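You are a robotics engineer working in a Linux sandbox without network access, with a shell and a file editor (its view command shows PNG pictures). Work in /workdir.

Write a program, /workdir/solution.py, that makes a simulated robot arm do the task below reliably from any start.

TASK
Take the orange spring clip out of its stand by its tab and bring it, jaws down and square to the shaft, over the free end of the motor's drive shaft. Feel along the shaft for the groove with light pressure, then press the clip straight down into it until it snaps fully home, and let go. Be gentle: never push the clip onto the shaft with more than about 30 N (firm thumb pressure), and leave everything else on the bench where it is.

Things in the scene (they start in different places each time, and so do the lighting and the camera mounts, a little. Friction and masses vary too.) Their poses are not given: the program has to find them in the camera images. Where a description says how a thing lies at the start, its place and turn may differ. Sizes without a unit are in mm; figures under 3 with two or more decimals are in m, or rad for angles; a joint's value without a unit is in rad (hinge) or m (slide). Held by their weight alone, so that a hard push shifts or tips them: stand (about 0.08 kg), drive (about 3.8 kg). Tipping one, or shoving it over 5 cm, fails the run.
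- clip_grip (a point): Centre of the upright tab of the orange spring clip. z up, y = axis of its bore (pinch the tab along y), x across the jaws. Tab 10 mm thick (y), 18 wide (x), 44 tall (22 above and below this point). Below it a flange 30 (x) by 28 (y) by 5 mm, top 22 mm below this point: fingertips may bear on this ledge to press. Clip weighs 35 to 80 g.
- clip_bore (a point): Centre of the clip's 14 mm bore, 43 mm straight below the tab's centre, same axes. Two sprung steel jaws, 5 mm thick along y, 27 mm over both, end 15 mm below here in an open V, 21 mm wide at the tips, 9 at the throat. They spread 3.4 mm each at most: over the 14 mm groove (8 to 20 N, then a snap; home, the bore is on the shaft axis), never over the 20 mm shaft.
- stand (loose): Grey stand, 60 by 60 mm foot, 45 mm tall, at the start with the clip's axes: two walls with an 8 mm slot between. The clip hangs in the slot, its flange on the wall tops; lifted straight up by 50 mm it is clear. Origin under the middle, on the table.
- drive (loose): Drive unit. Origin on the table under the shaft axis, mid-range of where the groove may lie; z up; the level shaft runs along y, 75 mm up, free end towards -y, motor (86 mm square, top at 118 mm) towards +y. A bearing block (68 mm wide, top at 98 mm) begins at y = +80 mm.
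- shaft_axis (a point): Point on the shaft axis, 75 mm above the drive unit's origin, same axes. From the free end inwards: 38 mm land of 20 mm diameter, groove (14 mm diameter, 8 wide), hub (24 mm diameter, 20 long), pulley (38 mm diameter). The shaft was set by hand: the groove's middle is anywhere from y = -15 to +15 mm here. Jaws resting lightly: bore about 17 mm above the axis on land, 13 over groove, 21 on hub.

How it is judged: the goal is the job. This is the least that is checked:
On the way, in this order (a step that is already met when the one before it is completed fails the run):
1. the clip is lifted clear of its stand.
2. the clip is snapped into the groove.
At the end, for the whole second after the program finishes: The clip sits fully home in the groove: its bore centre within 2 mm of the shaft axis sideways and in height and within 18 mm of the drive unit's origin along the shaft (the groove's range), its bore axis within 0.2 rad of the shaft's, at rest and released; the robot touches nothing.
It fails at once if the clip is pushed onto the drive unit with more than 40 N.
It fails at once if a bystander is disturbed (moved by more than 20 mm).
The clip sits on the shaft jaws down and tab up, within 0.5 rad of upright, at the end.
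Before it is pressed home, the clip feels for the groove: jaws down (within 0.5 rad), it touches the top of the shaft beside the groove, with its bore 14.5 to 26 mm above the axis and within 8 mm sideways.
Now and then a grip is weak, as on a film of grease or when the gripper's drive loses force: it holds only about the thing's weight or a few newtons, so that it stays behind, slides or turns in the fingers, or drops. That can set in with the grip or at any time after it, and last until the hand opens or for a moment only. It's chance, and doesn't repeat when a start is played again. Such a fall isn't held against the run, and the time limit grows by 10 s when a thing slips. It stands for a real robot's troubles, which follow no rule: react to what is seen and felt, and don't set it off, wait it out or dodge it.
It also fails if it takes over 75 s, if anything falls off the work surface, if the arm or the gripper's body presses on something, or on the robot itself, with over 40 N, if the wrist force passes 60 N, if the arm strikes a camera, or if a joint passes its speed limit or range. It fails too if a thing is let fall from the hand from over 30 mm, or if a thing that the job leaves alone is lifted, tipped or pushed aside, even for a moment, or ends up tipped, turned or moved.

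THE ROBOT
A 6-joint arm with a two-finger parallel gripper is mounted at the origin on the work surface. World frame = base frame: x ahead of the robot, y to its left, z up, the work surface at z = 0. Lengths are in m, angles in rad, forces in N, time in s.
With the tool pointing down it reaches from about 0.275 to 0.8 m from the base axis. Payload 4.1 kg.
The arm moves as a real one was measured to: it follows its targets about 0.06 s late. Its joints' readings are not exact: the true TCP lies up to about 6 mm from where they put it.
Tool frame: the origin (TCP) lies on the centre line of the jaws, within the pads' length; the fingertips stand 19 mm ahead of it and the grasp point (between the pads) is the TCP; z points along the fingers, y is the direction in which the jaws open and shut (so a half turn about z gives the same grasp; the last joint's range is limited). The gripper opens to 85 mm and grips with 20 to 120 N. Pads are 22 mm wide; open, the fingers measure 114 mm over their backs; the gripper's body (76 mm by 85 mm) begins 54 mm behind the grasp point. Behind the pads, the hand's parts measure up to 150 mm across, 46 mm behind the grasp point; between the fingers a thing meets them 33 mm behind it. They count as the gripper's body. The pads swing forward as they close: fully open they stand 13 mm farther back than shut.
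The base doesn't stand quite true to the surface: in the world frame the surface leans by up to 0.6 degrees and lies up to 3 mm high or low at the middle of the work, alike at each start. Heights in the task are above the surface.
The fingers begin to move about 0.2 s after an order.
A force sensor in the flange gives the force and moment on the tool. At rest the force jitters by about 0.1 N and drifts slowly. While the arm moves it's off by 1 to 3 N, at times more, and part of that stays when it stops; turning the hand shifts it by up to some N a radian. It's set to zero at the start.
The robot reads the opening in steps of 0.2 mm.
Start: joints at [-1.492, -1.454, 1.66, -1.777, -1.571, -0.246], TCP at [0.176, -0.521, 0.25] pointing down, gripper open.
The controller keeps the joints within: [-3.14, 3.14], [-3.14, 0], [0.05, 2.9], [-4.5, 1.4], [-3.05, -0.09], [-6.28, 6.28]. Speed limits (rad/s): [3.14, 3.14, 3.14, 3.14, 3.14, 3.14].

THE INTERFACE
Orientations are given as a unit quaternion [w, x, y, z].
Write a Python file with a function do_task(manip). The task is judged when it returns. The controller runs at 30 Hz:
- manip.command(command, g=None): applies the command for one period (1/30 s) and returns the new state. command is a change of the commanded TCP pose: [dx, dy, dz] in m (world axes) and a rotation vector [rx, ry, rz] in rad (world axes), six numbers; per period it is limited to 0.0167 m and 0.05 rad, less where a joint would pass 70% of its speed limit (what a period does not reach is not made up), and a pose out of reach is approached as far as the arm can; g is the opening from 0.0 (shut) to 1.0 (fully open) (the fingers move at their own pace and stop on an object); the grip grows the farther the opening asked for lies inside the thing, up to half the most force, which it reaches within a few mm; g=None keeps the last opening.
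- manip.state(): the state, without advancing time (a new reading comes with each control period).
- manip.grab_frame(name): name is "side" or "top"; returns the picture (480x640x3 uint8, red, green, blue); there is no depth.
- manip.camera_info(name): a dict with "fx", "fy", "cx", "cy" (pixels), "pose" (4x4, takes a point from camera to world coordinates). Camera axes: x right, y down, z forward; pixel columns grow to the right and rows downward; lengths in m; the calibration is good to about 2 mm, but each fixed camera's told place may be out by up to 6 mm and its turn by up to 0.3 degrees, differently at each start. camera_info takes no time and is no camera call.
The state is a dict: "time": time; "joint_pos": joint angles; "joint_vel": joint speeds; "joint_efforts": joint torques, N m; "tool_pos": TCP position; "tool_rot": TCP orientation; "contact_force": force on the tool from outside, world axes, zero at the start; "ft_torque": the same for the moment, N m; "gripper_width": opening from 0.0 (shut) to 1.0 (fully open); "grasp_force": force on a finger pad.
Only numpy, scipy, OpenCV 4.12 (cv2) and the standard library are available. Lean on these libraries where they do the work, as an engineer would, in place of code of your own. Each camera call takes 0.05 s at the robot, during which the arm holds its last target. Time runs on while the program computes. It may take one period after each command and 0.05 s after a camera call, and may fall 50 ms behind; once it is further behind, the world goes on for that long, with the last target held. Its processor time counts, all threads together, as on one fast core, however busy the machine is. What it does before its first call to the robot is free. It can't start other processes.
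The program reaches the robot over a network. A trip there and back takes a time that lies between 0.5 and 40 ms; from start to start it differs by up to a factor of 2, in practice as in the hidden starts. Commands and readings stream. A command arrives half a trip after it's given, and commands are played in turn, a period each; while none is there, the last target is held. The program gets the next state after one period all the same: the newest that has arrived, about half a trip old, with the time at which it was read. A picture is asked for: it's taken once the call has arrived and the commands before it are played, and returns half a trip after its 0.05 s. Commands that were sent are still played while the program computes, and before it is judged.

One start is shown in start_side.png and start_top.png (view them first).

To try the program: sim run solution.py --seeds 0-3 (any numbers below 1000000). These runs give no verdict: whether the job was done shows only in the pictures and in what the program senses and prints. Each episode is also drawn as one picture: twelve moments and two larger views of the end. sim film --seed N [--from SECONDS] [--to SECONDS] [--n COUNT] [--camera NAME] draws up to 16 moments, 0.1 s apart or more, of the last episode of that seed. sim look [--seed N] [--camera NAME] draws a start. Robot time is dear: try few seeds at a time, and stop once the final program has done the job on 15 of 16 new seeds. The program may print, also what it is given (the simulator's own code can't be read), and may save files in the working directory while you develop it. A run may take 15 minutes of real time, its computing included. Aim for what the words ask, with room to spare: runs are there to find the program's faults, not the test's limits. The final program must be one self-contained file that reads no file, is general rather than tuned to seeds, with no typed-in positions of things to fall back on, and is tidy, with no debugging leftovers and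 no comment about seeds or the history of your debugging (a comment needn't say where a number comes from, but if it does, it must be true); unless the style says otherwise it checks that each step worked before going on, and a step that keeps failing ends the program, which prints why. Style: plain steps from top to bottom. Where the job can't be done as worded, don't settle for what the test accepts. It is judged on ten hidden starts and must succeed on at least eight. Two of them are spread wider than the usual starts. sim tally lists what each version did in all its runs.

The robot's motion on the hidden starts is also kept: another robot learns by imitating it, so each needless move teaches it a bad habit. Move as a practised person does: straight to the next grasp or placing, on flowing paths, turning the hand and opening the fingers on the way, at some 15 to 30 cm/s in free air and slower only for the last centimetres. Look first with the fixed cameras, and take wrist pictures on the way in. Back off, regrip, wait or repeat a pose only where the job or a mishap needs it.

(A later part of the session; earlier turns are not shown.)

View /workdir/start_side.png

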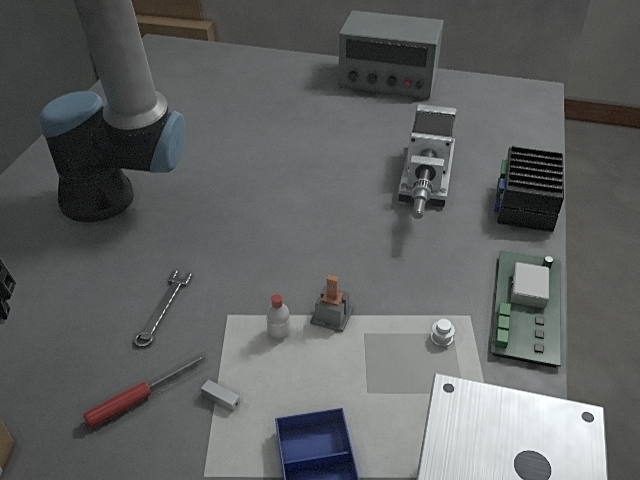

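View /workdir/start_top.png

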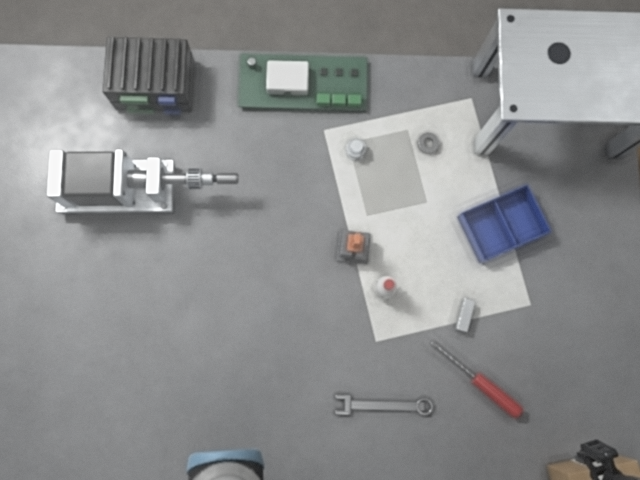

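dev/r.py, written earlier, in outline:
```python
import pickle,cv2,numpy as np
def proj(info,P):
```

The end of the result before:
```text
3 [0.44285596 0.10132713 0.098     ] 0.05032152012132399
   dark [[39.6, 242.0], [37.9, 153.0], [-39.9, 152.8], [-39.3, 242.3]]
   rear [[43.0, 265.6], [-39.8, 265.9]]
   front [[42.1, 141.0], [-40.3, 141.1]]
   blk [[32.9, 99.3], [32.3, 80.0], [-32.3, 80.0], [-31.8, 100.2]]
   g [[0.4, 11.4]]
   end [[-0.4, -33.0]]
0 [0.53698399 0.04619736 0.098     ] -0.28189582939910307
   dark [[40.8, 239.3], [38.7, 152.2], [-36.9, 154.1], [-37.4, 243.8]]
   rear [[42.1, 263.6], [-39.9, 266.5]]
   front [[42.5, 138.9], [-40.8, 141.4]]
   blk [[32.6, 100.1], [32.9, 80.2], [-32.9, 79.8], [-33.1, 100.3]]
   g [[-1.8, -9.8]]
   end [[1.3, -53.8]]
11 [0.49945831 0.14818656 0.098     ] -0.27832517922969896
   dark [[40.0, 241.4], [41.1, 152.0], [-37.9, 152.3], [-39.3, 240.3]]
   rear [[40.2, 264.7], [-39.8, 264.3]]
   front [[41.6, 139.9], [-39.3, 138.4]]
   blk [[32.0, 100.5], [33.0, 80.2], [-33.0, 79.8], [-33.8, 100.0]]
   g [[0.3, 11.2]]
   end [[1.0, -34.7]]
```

```bash
cd /workdir; cat > dev/vis.py <<'E'
import cv2
import numpy as np
from scipy.ndimage import map_coordinates, gaussian_filter1d
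from scipy.optimize import least_squares
from scipy.spatial.transform import Rotation

MM = 1e-3
UP = np.array([0.0, 0.0, 1.0])
AXIS_Z = 75*MM
GRIP_Z = 72*MM

def yaw_matrix(yaw):
    return Rotation.from_rotvec(yaw * UP).as_matrix()

class View:
    def __init__(self, rgb, info):
        self.rgb = rgb.astype(np.float32)
        self.grey = self.rgb.mean(axis=2)
        self.rot, self.eye = info["pose"][:3, :3], info["pose"][:3, 3]
        self.focal = np.array([info["fx"], info["fy"]])
        self.centre = np.array([info["cx"], info["cy"]])

    def project(self, points):
        q = (points - self.eye) @ self.rot
        return q[..., :2] / q[..., 2:] * self.focal + self.centre

    def ray(self, pixel):
        return self.rot @ np.append((pixel - self.centre) / self.focal, 1.0)

    def at_height(self, pixel, z):
        ray = self.ray(pixel)
        return self.eye + ray * (z - self.eye[2]) / ray[2]

    def sample(self, points):
        uv = self.project(points)
        return map_coordinates(self.grey, [uv[..., 1], uv[..., 0]], order=1, mode="nearest")

def orangeness(rgb):
    r,g,b = np.moveaxis(rgb,-1,0)
    return (r-b)/(r+g+b+30)

def blobs(view):
    hsv = cv2.cvtColor(view.rgb.astype(np.uint8), cv2.COLOR_RGB2HSV)
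    mask = cv2.inRange(hsv, (6, 70, 50), (16, 255, 255))
    n, _, stats, centres = cv2.connectedComponentsWithStats(mask)
    return [(centres[i],stats[i,4]) for i in range(1, n) if 40 < stats[i, 4] < 1500]

def box(size, centre):
    signs = np.array([[x, y, z] for x in (-1, 1) for y in (-1, 1) for z in (-1, 1)])
    return (signs * np.array(size) / 2 + centre) * MM
CLIP = [box((18,10,44),(0,0,0)), box((30,28,5),(0,0,-24.5))]

def hull_distance(corners, pixels):
    """Signed distance (px, positive outside) of pixels from the outline of a convex body."""
    hull = corners[cv2.convexHull(corners.astype(np.float32), returnPoints=False)[:, 0]]
    edge = np.roll(hull, -1, axis=0) - hull
    normal = edge[:, ::-1] * (1, -1) / np.linalg.norm(edge, axis=1, keepdims=True)
    return (pixels @ normal.T - (hull * normal).sum(axis=1)).max(axis=1)

def patch(view, point, half=30):
    u, v = np.round(view.project(point)).astype(int)
    vv, uu = np.mgrid[max(v-half,0):min(v+half,480), max(u-half,0):min(u+half,640)]
    o = orangeness(view.rgb[vv, uu]).ravel()
    lo = np.median(o); hi = np.median(o[o > (lo + o.max())/2])
    return np.c_[uu.ravel(), vv.ravel()].astype(float), np.clip((o-lo)/(hi-lo),0,1)

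def cover(view, pos, rot, pixels, blur=0.6):
    d = np.minimum(*[hull_distance(view.project(b @ rot.T + pos), pixels) for b in CLIP])
    return 0.5 - 0.5*np.tanh(d/(2*blur))

def find_clip(top, side):
    z = GRIP_Z - 12*MM
    pairs = [(top.at_height(a, z), side.at_height(b, z)) for a,_ in blobs(top) for b,_ in blobs(side)]
    pairs = [p for p in pairs if 0.25 < np.hypot(*p[0][:2]) < 0.8]
    a, b = min(pairs, key=lambda p: np.linalg.norm(p[0]-p[1]))
    out=[]
    for view, p, half in ((top,a,17),(side,b,26)):
        pix, seen = patch(view, p, half)
        f = lambda q: cover(view, np.array([q[0]*MM,q[1]*MM,GRIP_Z]), yaw_matrix(q[2]/50), pix) - seen
        fits=[least_squares(f,[p[0]/MM,p[1]/MM,y*50],diff_step=None,max_nfev=15,xtol=1e-5,ftol=1e-3) for y in (-.5,.5,1.57)]
        r=min(fits,key=lambda r:r.cost)
        out.append((r.x[0],r.x[1],r.x[2]/50,r.cost, sorted(round(f.cost,1) for f in fits)))
    return out

# edges of the drive: ends (mm), direction towards the brighter side
DRIVE_EDGES = [
    ((-34,152,118),(34,152,118),(0,-1,0)),
    ((-34,242,118),(34,242,118),(0,1,0)),
    ((-34,140,118),(34,140,118),(0,1,0)),
    ((-28,80,98),(28,80,98),(0,1,0)),
    ((-28,100,98),(28,100,98),(0,-1,0)),
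    ((41,160,117),(41,234,117),(1,0,0)),
    ((-41,160,117),(-41,234,117),(-1,0,0)),
    ((33.5,83,98),(33.5,97,98),(-1,0,0)),
    ((-33.5,83,98),(-33.5,97,98),(1,0,0)),
]

def find_drive(top):
    step = 4*MM
    xs, ys = np.arange(0.1,0.9,step), np.arange(-0.5,0.6,step)
    X,Y = np.meshgrid(xs,ys)
    plan = np.log(top.sample(np.dstack([X,Y,np.full_like(X,118*MM)]))+10)
    k = np.arange(-20,21)*step/MM
    best=(-1,)
    for yaw in np.arange(-1.2,1.21,0.08):
        U,V = np.meshgrid(k,k); c,s=np.cos(yaw),np.sin(yaw)
        x,y = c*U+s*V, -s*U+c*V+197
        t = np.where((abs(x)<42)&(y>140)&(y<266),np.where((y>152)&(y<242),-1.,1.),0.).astype(np.float32)
        sc = cv2.matchTemplate(plan,cv2.GaussianBlur(t,(0,0),.8),cv2.TM_CCOEFF_NORMED)
        _,m,_,(i,j)=cv2.minMaxLoc(sc)
        if m>best[0]: best=(m,xs[i+20],ys[j+20],yaw)
    m,x,y,yaw=best
    o=np.array([x,y,0])-yaw_matrix(yaw)@[0,.197,0]
    pose=np.array([o[0],o[1],yaw])
    pts=np.vstack([np.linspace(a,b,int(np.linalg.norm(np.subtract(a,b))/4)+1) for a,b,n in DRIVE_EDGES])*MM
    nor=np.vstack([np.tile(n,(int(np.linalg.norm(np.subtract(a,b))/4)+1,1)) for a,b,n in DRIVE_EDGES])
    place=lambda q,p: p@yaw_matrix(q[2]).T+[q[0],q[1],0]
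    for reach in (8,5,3):
        off=np.arange(-reach-2,reach+2.1,.25)*MM
        prof=top.sample(place(pose,pts[:,None]+off[:,None]*nor[:,None]))
        g=gaussian_filter1d(prof,4,axis=1,order=1)[:,8:-8]
        shift=off[8:-8][g.argmax(1)]; w=np.clip(g.max(1)/1.5,0,1)
        hit=place(pose,pts+shift[:,None]*nor); n=nor@yaw_matrix(pose[2]).T
        r=least_squares(lambda q: w*((place(q,pts)-hit)*n).sum(1)/MM,pose,loss='cauchy',f_scale=1.)
        pose=r.x
    res=((place(pose,pts)-hit)*n).sum(1)/MM
    # groove
    gx,gy=np.meshgrid(np.arange(-10,10.1,.5),np.arange(-32,32.1,.5))
    strip=top.sample(place(pose,np.dstack([gx,gy,np.full_like(gx,78.)])*MM))
    sm=cv2.GaussianBlur(strip,(0,0),sigmaX=5,sigmaY=3)
    dip=np.minimum(sm[:-28],sm[28:])-sm[14:-14]
    row=dip[:,16:25].mean(1); row[abs(gy[14:-14,0])>20]=-99
    j=row.argmax()+14
    line=strip[j-3:j+4].mean(0); wgt=np.clip((line.min()+min(line[:4].max(),line[-4:].max()))/2-line,0,None)
    cnt=np.cumsum([0]+[int(np.linalg.norm(np.subtract(a,b))/4)+1 for a,b,n in DRIVE_EDGES])
    return m,pose,gy[j,0],row.max(),(wgt*gx[0]).sum()/wgt.sum(),[np.median(res[a:b]) for a,b in zip(cnt,cnt[1:])]
E
cat > dev/t1.py <<'E'
import sys,time; sys.path.insert(0,'dev')
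from r import D
from vis import *
np.set_printoptions(precision=3,suppress=True,linewidth=200)
tiles=[]
for k,d in enumerate(D):
    top,side=[View(d[c][0],d[c+'_info']) for c in('top','side')]
    t=time.process_time(); a,b=find_clip(top,side); t1=time.process_time()
    m,pose,gy,c,gx,res=find_drive(top);t2=time.process_time()
    print(k,'clip',np.array(a[:3]),'diff',np.array(b[:3])-a[:3],a[4],b[4],f'{t1-t:.2f} {t2-t1:.2f}'.replace('np.float64',''))
    print('    drive %.2f'%m,pose,gy,round(c),round(gx,1),np.round(res,1))
    X,Y=np.meshgrid(np.arange(-80,280,.8),np.arange(-55,55,.8))
    im=top.sample(np.dstack([Y,X,X*0+75])*MM@yaw_matrix(pose[2]).T+[pose[0],pose[1],0]).astype(np.uint8)
    im=cv2.cvtColor(im,cv2.COLOR_GRAY2BGR); cv2.line(im,(0,69),(40,69),(0,0,255)); u=int((gy+80)/.8); cv2.line(im,(u,30),(u,50),(0,0,255));cv2.line(im,(u,90),(u,110),(0,0,255))
    tiles.append(im)
cv2.imwrite('dev/z.png',np.vstack([np.hstack(tiles[i:i+4]) for i in range(0,24,4)]))
E
python3 dev/t1.py | sed 's/np.float64//g'
```

View /workdir/dev/z.png

```text
0 clip [ 492.961 -140.9      0.098] diff [-5.336 -2.916  0.171] [(8.9), (9.3), (10.5)] [(18.4), (19.2), (20.9)] 0.24 0.10
    drive 0.80 [ 0.536  0.047 -0.293] -11.0 123 1.4 [ 0.2 -1.   0.8  2.1  0.3  0.2  0.3 -0.6 -0.5]
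1 clip [ 623.    -219.94     0.063] diff [  7.309 -16.186   0.077] [(4.6), (5.1), (7.7)] [(17.3), (19.6), (23.6)] 0.21 0.08
    drive 0.74 [0.58  0.19  0.276] 4.5 121 3.0 [ 0.2 -1.   1.   2.   0.2  0.  -0.   0.2 -0.2]
2 clip [ 657.217 -211.966   -0.258] diff [-0.67  -1.306  0.742] [(5.5), (5.7), (10.5)] [(25.0), (25.8), (26.8)] 0.20 0.08
    drive 0.70 [ 0.518  0.13  -0.252] -5.5 88 2.1 [-0.1 -0.8  0.2  2.1  0.1 -0.2 -2.8 -0.2 -3. ]
3 clip [ 425.166 -192.663    0.254] diff [3.588 0.316 1.551] [(5.3), (7.4), (11.0)] [(25.2), (28.6), (29.6)] 0.22 0.08
    drive 0.77 [0.443 0.102 0.048] 10.5 101 -1.6 [-0.2 -1.8 -0.1  1.  -0.2  0.1  0.2 -0.8 -1.6]
4 clip [ 507.363 -223.637    0.401] diff [ 2.847 -3.478 -0.01 ] [(5.5), (8.1), (13.6)] [(7.6), (15.2), (15.8)] 0.18 0.09
    drive 0.88 [ 0.636  0.115 -0.256] -3.5 59 0.5 [-0.  -0.5  0.2  1.3  0.7  0.7  1.3 -0.1 -2.9]
5 clip [ 541.839 -296.298   -0.449] diff [ 2.162 -2.067  2.305] [(4.4), (7.2), (8.0)] [(50.3), (53.7), (57.4)] 0.28 0.07
    drive 0.78 [ 0.628  0.069 -0.129] 12.5 100 1.8 [ 0.  -0.9  0.5  1.5  0.5  0.5  0.5 -0.1 -0.9]
6 clip [ 561.305 -211.745    0.227] diff [ 4.483  3.706 -0.001] [(3.6), (6.7), (9.3)] [(15.0), (17.2), (20.5)] 0.19 0.08
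    drive 0.81 [ 0.432  0.08  -0.079] -16.5 102 3.4 [ 0.2 -0.5  0.5  1.8 -0.   0.8  1.  -0.2 -0.3]
7 clip [ 518.389 -178.3      0.294] diff [-1.259  1.632 -0.028] [(4.6), (7.2), (12.2)] [(16.5), (17.8), (21.5)] 0.17 0.08
    drive 0.78 [ 0.506  0.181 -0.159] 5.5 104 -3.6 [ 0.2 -0.7  0.3  1.5 -0.   1.2  0.6 -0.2 -1.4]
8 clip [ 523.932 -165.744   -0.406] diff [-0.491 -5.627 -0.044] [(5.2), (8.2), (11.8)] [(4.6), (8.3), (9.8)] 0.28 0.09
    drive 0.90 [0.643 0.15  0.172] -13.5 89 0.1 [ 0.  -0.9  0.7  2.2  0.3  0.5  0.5  0.2 -2.9]
9 clip [ 554.782 -127.777   -0.467] diff [-9.451 -2.645 -0.068] [(5.6), (10.2), (11.4)] [(10.8), (13.6), (14.0)] 0.27 0.09
    drive 0.83 [0.529 0.003 0.169] -8.0 100 -0.7 [-0.  -1.5  1.3  2.   0.5  0.5  0.5 -0.2 -2.4]
10 clip [ 373.128 -288.067   -0.124] diff [-2.124  7.814  0.022] [(3.3), (3.6), (5.5)] [(7.4), (7.9), (13.0)] 0.22 0.07
    drive 0.78 [ 0.632  0.102 -0.216] -1.0 98 3.2 [ 0.3 -0.8  0.7  1.7  0.   0.8  0.5 -0.  -0.1]
11 clip [ 414.675 -188.245    0.485] diff [5.498 1.912 0.008] [(6.4), (8.3), (11.1)] [(6.8), (13.1), (13.2)] 0.13 0.07
    drive 0.89 [ 0.5    0.148 -0.278] 9.5 84 -0.5 [ 0.7  0.   1.4  2.2  1.   0.9  1.1 -1.1 -0.9]
12 clip [ 566.4   -252.749    0.438] diff [-4.102 -2.44  -0.021] [(4.8), (7.3), (10.0)] [(6.7), (15.6), (18.1)] 0.21 0.09
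    drive 0.73 [ 0.488  0.018 -0.177] 4.0 73 -4.0 [ 1.  -0.2  1.3  1.5  2.   1.   0.5  3.1 -0.2]
13 clip [ 555.259 -275.708    0.476] diff [-8.407 -1.958 -0.16 ] [(4.1), (6.3), (10.7)] [(28.0), (30.5), (31.9)] 0.17 0.06
    drive 0.78 [ 0.701  0.129 -0.141] 11.5 126 0.3 [-0.3 -2.2 -0.2  1.5 -0.   0.3  0.2 -0.1 -1.5]
14 clip [ 560.357 -137.829    0.106] diff [  1.612 -11.258   1.457] [(5.0), (5.2), (8.8)] [(18.3), (19.3), (21.9)] 0.18 0.07
    drive 0.61 [ 0.504 -0.034  0.207] -6.5 50 1.5 [ 0.1 -1.4  0.7  1.4  0.7  0.7  0.8 -0.5 -3.3]
15 clip [ 389.987 -333.926   -0.088] diff [-0.695 -1.169  0.001] [(4.4), (4.5), (7.4)] [(7.4), (8.4), (12.6)] 0.19 0.05
    drive 0.73 [ 0.56   0.066 -0.279] -3.0 57 1.2 [-0.  -1.1  0.3  0.8  0.5  0.5  1.  -0.3 -3.2]
16 clip [ 612.333 -313.744   -0.475] diff [ 6.103 -2.741 -0.005] [(4.6), (6.4), (8.2)] [(10.0), (15.8), (16.8)] 0.26 0.09
    drive 0.85 [ 0.47  -0.033 -0.087] -5.5 89 -1.8 [ 0.4 -0.3  1.2  1.5  1.   1.1  0.7 -2.6 -0.9]
17 clip [ 561.223 -222.337    0.232] diff [  5.202 -10.038  -0.001] [(4.2), (6.4), (9.3)] [(31.1), (32.5), (34.0)] 0.25 0.08
    drive 0.80 [ 0.615  0.033 -0.076] 7.5 87 2.1 [-0.  -1.3  0.4  1.3  0.5  0.8  0.5 -0.4 -1.5]
18 clip [ 551.249 -277.095    0.037] diff [-1.115  3.053  1.54 ] [(3.9), (4.0), (8.6)] [(27.6), (28.9), (30.0)] 0.25 0.08
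    drive 0.83 [ 0.589  0.006 -0.253] -15.0 66 0.5 [ 0.  -1.   0.2  1.   0.3  0.8  0.7 -0.3 -2.1]
19 clip [ 563.755 -303.388   -0.247] diff [ -0.522 -10.283   0.075] [(5.4), (9.6), (10.5)] [(8.3), (11.0), (13.9)] 0.32 0.09
    drive 0.87 [ 0.458  0.152 -0.269] 5.5 57 1.3 [ 0.5 -0.1  1.1  1.6  1.4  0.7  1.4 -0.9 -2.7]
20 clip [ 577.218 -225.421    0.16 ] diff [ 2.633 -3.93   0.037] [(6.6), (9.4), (10.5)] [(18.9), (20.6), (23.7)] 0.18 0.07
    drive 0.88 [ 0.603 -0.05   0.015] 0.0 109 -0.0 [-0.  -0.7 -0.2  1.  -0.5  0.8  0.4 -0.3 -1.5]
21 clip [ 533.447 -300.738    0.482] diff [ -5.934 -10.677  -0.128] [(5.4), (8.5), (11.8)] [(24.3), (28.9), (29.8)] 0.17 0.06
    drive 0.62 [ 0.443 -0.479 -1.182] 0.5 2 5.9 [ 1.   0.3  2.7 -1.8 -0.6  0.   2.6  0.8 -2. ]
22 clip [ 620.66  -333.168   -0.423] diff [ 0.742  2.145 -0.095] [(4.8), (5.3), (6.9)] [(11.4), (20.3), (22.7)] 0.19 0.06
    drive 0.66 [0.542 0.057 0.085] -1.0 29 3.2 [-0.1 -1.7 -0.2  1.2 -0.3  0.1  3.4 -3.4 -2.6]
23 clip [ 637.306 -193.345    0.256] diff [-5.028 -1.877 -0.042] [(4.9), (8.9), (10.3)] [(7.0), (13.1), (15.1)] 0.28 0.09
    drive 0.80 [ 0.613 -0.029 -0.235] -6.5 69 -2.7 [ 0.3 -0.8  0.2  1.2  0.   0.6  0.6  0.2 -2.3]
```

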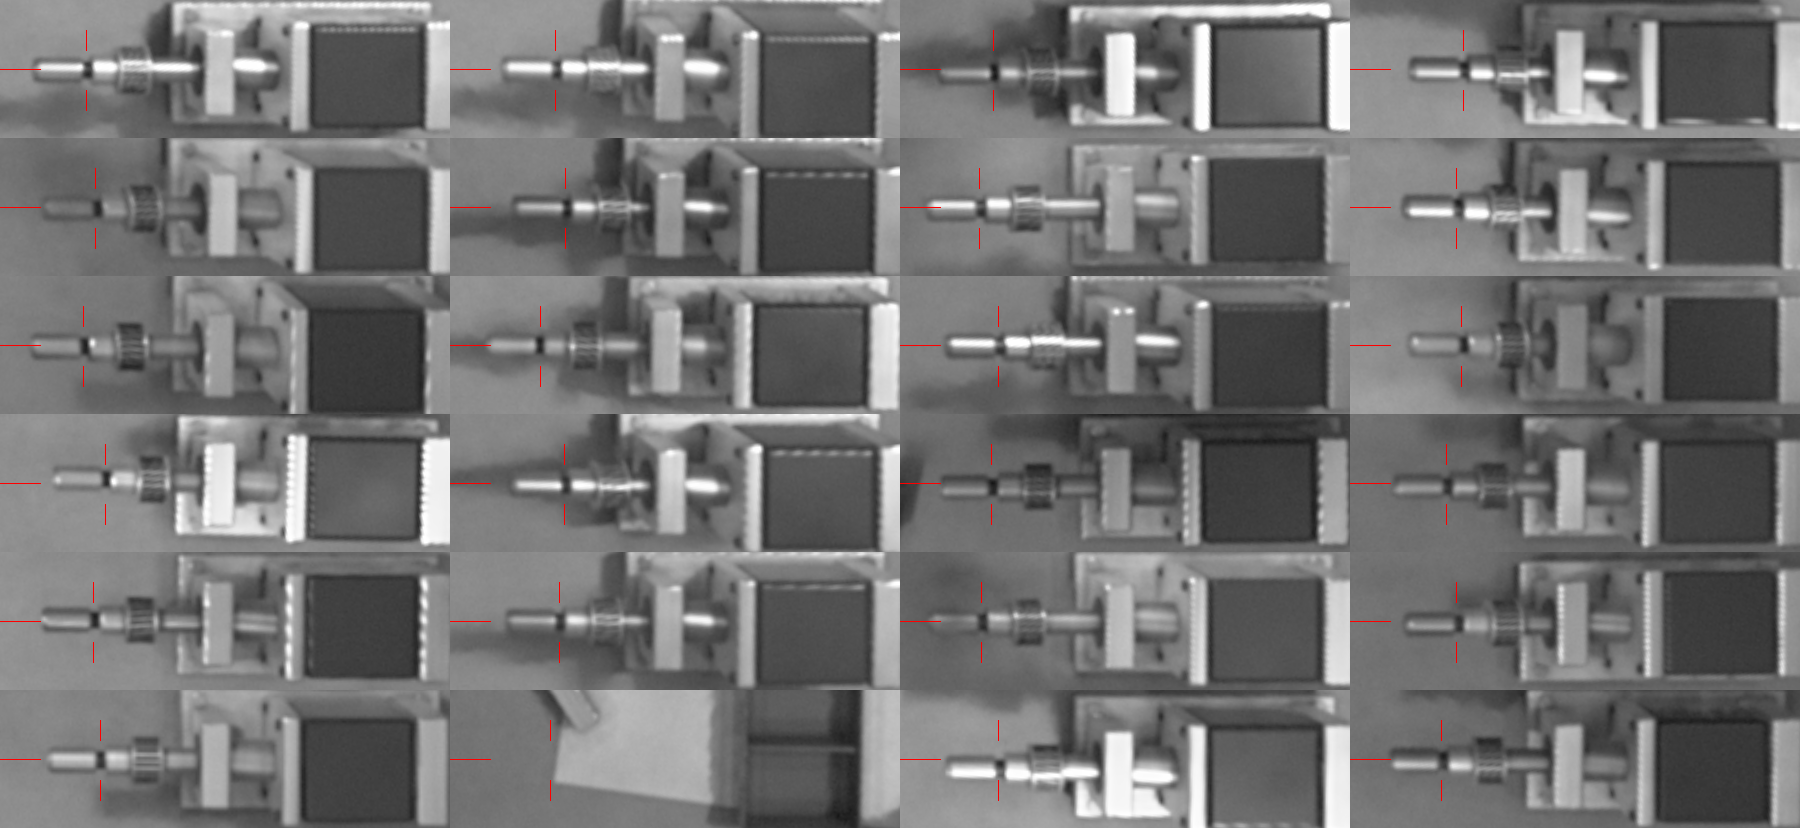

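```bash
cd /workdir; mkdir -p dev/hov; cat dev/vis.py > dev/hover.py; cat >> dev/hover.py <<'E'

import pickle
def do_task(m):
    grab=lambda c: View(m.grab_frame(c),m.camera_info(c))
    top,side=grab('top'),grab('side')
    a,b=find_clip(top,side)
    s=m.state(); pos=s['tool_pos'].copy(); q=s['tool_rot']; rot=Rotation.from_quat([*q[1:],q[0]])
    log=[]; shots=[]
    def move(p,r,T,g=None):
        nonlocal pos,rot
        n=int(T*30); rv=(r*rot.inv()).as_rotvec(); d=p-pos; u=np.linspace(0,1,n+1); w=np.diff(u**3*(10-15*u+6*u*u))
        for k in w: log.append(m.command(np.r_[d*k,rv*k],g))
        pos,rot=p,r
    def shot():
        shots.append((m.state(),m.grab_frame('top'),m.grab_frame('side')))
    c=np.array([(a[0]+b[0])/2,(a[1]*2+b[1])/3,0])*MM
    R=Rotation.from_rotvec([0,0,a[2]])*Rotation.from_rotvec([np.pi,0,0])
    shot()
    move(c+[0,0,.135],R,2.6,0.5); move(pos,R,.3); shot()
    move(c+[0,0,.125],R,.6,0.35); move(pos,R,.3); shot()
    move(pos,R,1.,0.0); shot()
    pickle.dump(dict(shots=shots,log=log,a=a,b=b,top_info=m.camera_info('top'),side_info=m.camera_info('side')),open(f'/workdir/dev/hov/{int(a[0])}.pkl','wb'))
    print(a,b,pos,m.state())
E
sim run dev/hover.py --seeds 0-3; cat > dev/z3.py <<'E'
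import sys,glob,pickle; sys.path.insert(0,'dev')
from vis import *
rows=[]
for f in sorted(glob.glob('dev/hov/*')):
    d=pickle.load(open(f,'rb')); t=[]
    for (i,c) in ((1,'side'),(2,'side'),(3,'side'),(1,'top')):
        s=d['shots'][i]; v=View(s[1 if c=='top' else 2],d[c+'_info']); x,y=v.project(s[0]['tool_pos']).astype(int); r=60 if c=='side' else 120
        t.append(cv2.resize(cv2.getRectSubPix(v.rgb.astype(np.uint8),(2*r,2*r),(float(x),float(y)))[...,::-1],(480,480),interpolation=cv2.INTER_CUBIC))
    rows.append(np.hstack(t))
cv2.imwrite('dev/z.png',np.vstack(rows))
E
python3 dev/z3.py
```

View /workdir/dev/z.png

```text
seed 0: ran (7.12 s, 0.12 s of it while the program computed)
  peaks (forces smoothed over 0.04 s; joint_speed as a share of its limit): {'wrist_N': 0.56, 'joint_speed': 0.24}
  printed:
    (np.float64(492.9605171872143), np.float64(-140.90031665531464), np.float64(0.09778379922345021), np.float64(8.90250718007589), [np.float64(8.9), np.float64(9.3), np.float64(10.5)]) (np.float64(487.6484433649113), np.float64(-143.8218256645681), np.float64(0.2718126245059385), np.float64(19.727188149638792), [np.float64(19.7), np.float64(20.2), np.float64(21.7)]) [ 0.49030448 -0.14187415  0.125     ] {'time': 5.8083, 'joint_pos': array([-0.54732 , -1.433508,  1.982628, -2.119944, -1.570788, -0.645168]), 'joint_vel': array([-0.00075149, -0.00046375, -0.00104111,  0.0009564 , -0.00074968,
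           -0.00055532]), 'joint_efforts': array([-1.77074722e-01, -2.59382542e+01, -2.01823571e+01, -2.53577843e+00,
           -4.09333611e-03,  2.66919701e-03]), 'tool_pos': array([ 0.49032672, -0.14189137,  0.12500461]), 'tool_rot': array([4.32477990e-06, 9.98803460e-01, 4.89044853e-02, 1.37870130e-05]), 'contact_force': array([-7.16146017, -3.25502207, -0.10654117]), 'ft_torque': array([-0.12824013,  0.24433163,  0.05075885]), 'grasp_force': 0.0, 'gripper_width': 0.0}
seed 1: ran (7.09 s, 0.12 s of it while the program computed)
  peaks (forces smoothed over 0.04 s; joint_speed as a share of its limit): {'wrist_N': 0.62, 'joint_speed': 0.23}
  printed:
    (np.float64(622.9995008585086), np.float64(-219.94031402319249), np.float64(0.06301340086003387), np.float64(4.5929010088039535), [np.float64(4.6), np.float64(5.1), np.float64(7.7)]) (np.float64(630.2915532005915), np.float64(-236.11592312517126), np.float64(0.13782857046406735), np.float64(16.793427251804818), [np.float64(16.8), np.float64(19.5), np.float64(22.6)]) [ 0.62664553 -0.22533218  0.125     ] {'time': 5.775, 'joint_pos': array([-0.547776, -1.0941  ,  1.517952, -1.994616, -1.570776, -0.610812]), 'joint_vel': array([ 0.00171521,  0.00201422, -0.00230387, -0.00075502, -0.00105348,
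            0.00305424]), 'joint_efforts': array([-1.76738654e-01, -4.17000980e+01, -2.13683252e+01, -2.54047280e+00,
            4.61963661e-03, -4.28284419e-05]), 'tool_pos': array([ 0.6266591 , -0.22532035,  0.12499626]), 'tool_rot': array([-1.73536138e-05,  9.99503349e-01,  3.15127818e-02, -7.96254681e-06]), 'contact_force': array([1.21205588, 5.62935606, 0.04752076]), 'ft_torque': array([0.04047826, 0.00436112, 0.09541152]), 'grasp_force': 0.0, 'gripper_width': 0.0}
seed 2: ran (7.12 s, 0.12 s of it while the program computed)
  peaks (forces smoothed over 0.04 s; joint_speed as a share of its limit): {'wrist_N': 0.66, 'joint_speed': 0.25}
  printed:
    (np.float64(657.216886819861), np.float64(-211.9664544023401), np.float64(-0.2578854315702001), np.float64(5.518796741083795), [np.float64(5.5), np.float64(5.7), np.float64(10.5)]) (np.float64(656.1595379429527), np.float64(-212.05378239503196), np.float64(1.372853100288821), np.float64(26.86969526657243), [np.float64(26.9), np.float64(26.9), np.float64(28.6)]) [ 0.65668821 -0.21199556  0.125     ] {'time': 5.8083, 'joint_pos': array([-0.507648, -1.040748,  1.43412 , -1.964244, -1.5708  , -0.249792]), 'joint_vel': array([ 0.00650981, -0.00337575, -0.00117317, -0.00138243, -0.00357613,
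            0.00189485]), 'joint_efforts': array([-1.89772948e-01, -4.40582918e+01, -2.16130865e+01, -2.53750415e+00,
           -4.08228116e-03, -6.76777740e-03]), 'tool_pos': array([ 0.65671868, -0.21197984,  0.12503461]), 'tool_rot': array([ 1.56958413e-05,  9.91700291e-01, -1.28571114e-01,  3.44764001e-05]), 'contact_force': array([0.12195637, 1.2817048 , 0.68661683]), 'ft_torque': array([-0.02741647,  0.00101745,  0.00606058]), 'grasp_force': 0.0, 'gripper_width': 0.0}
seed 3: ran (7.0 s, 0.09 s of it while the program computed)
  peaks (forces smoothed over 0.04 s; joint_speed as a share of its limit): {'wrist_N': 0.48, 'joint_speed': 0.19}
  printed:
    (np.float64(425.1658584720476), np.float64(-192.66329893264134), np.float64(0.25402664726471913), np.float64(5.3261436745159285), [np.float64(5.3), np.float64(7.4), np.float64(11.0)]) (np.float64(428.84573616988274), np.float64(-192.3316638138526), np.float64(1.8128051803311869), np.float64(25.30071788069088), [np.float64(25.3), np.float64(29.1), np.float64(29.2)]) [ 0.4270058  -0.19255275  0.125     ] {'time': 5.6833, 'joint_pos': array([-0.713796, -1.531404,  2.091516, -2.130924, -1.570776, -0.967764]), 'joint_vel': array([ 0.00182695,  0.0012964 ,  0.00046685,  0.00026507, -0.00233886,
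            0.00079757]), 'joint_efforts': array([-1.34960246e-01, -2.14184841e+01, -2.00665129e+01, -2.53921565e+00,
           -1.56954085e-03,  1.23855681e-03]), 'tool_pos': array([ 0.4270059 , -0.19256831,  0.12500968]), 'tool_rot': array([-9.38234498e-07,  9.91948360e-01,  1.26643007e-01,  1.27994806e-05]), 'contact_force': array([-2.00794464, -0.05108012, -0.03529798]), 'ft_torque': array([-0.01006328,  0.02104721,  0.01596399]), 'grasp_force': 0.0, 'gripper_width': 0.0}
seed 0 drawn, picture: /workdir/pics/film_28_0.png
seed 1 drawn, picture: /workdir/pics/film_28_1.png
seed 2 drawn, picture: /workdir/pics/film_28_2.png
seed 3 drawn, picture: /workdir/pics/film_28_3.png
4 run
```

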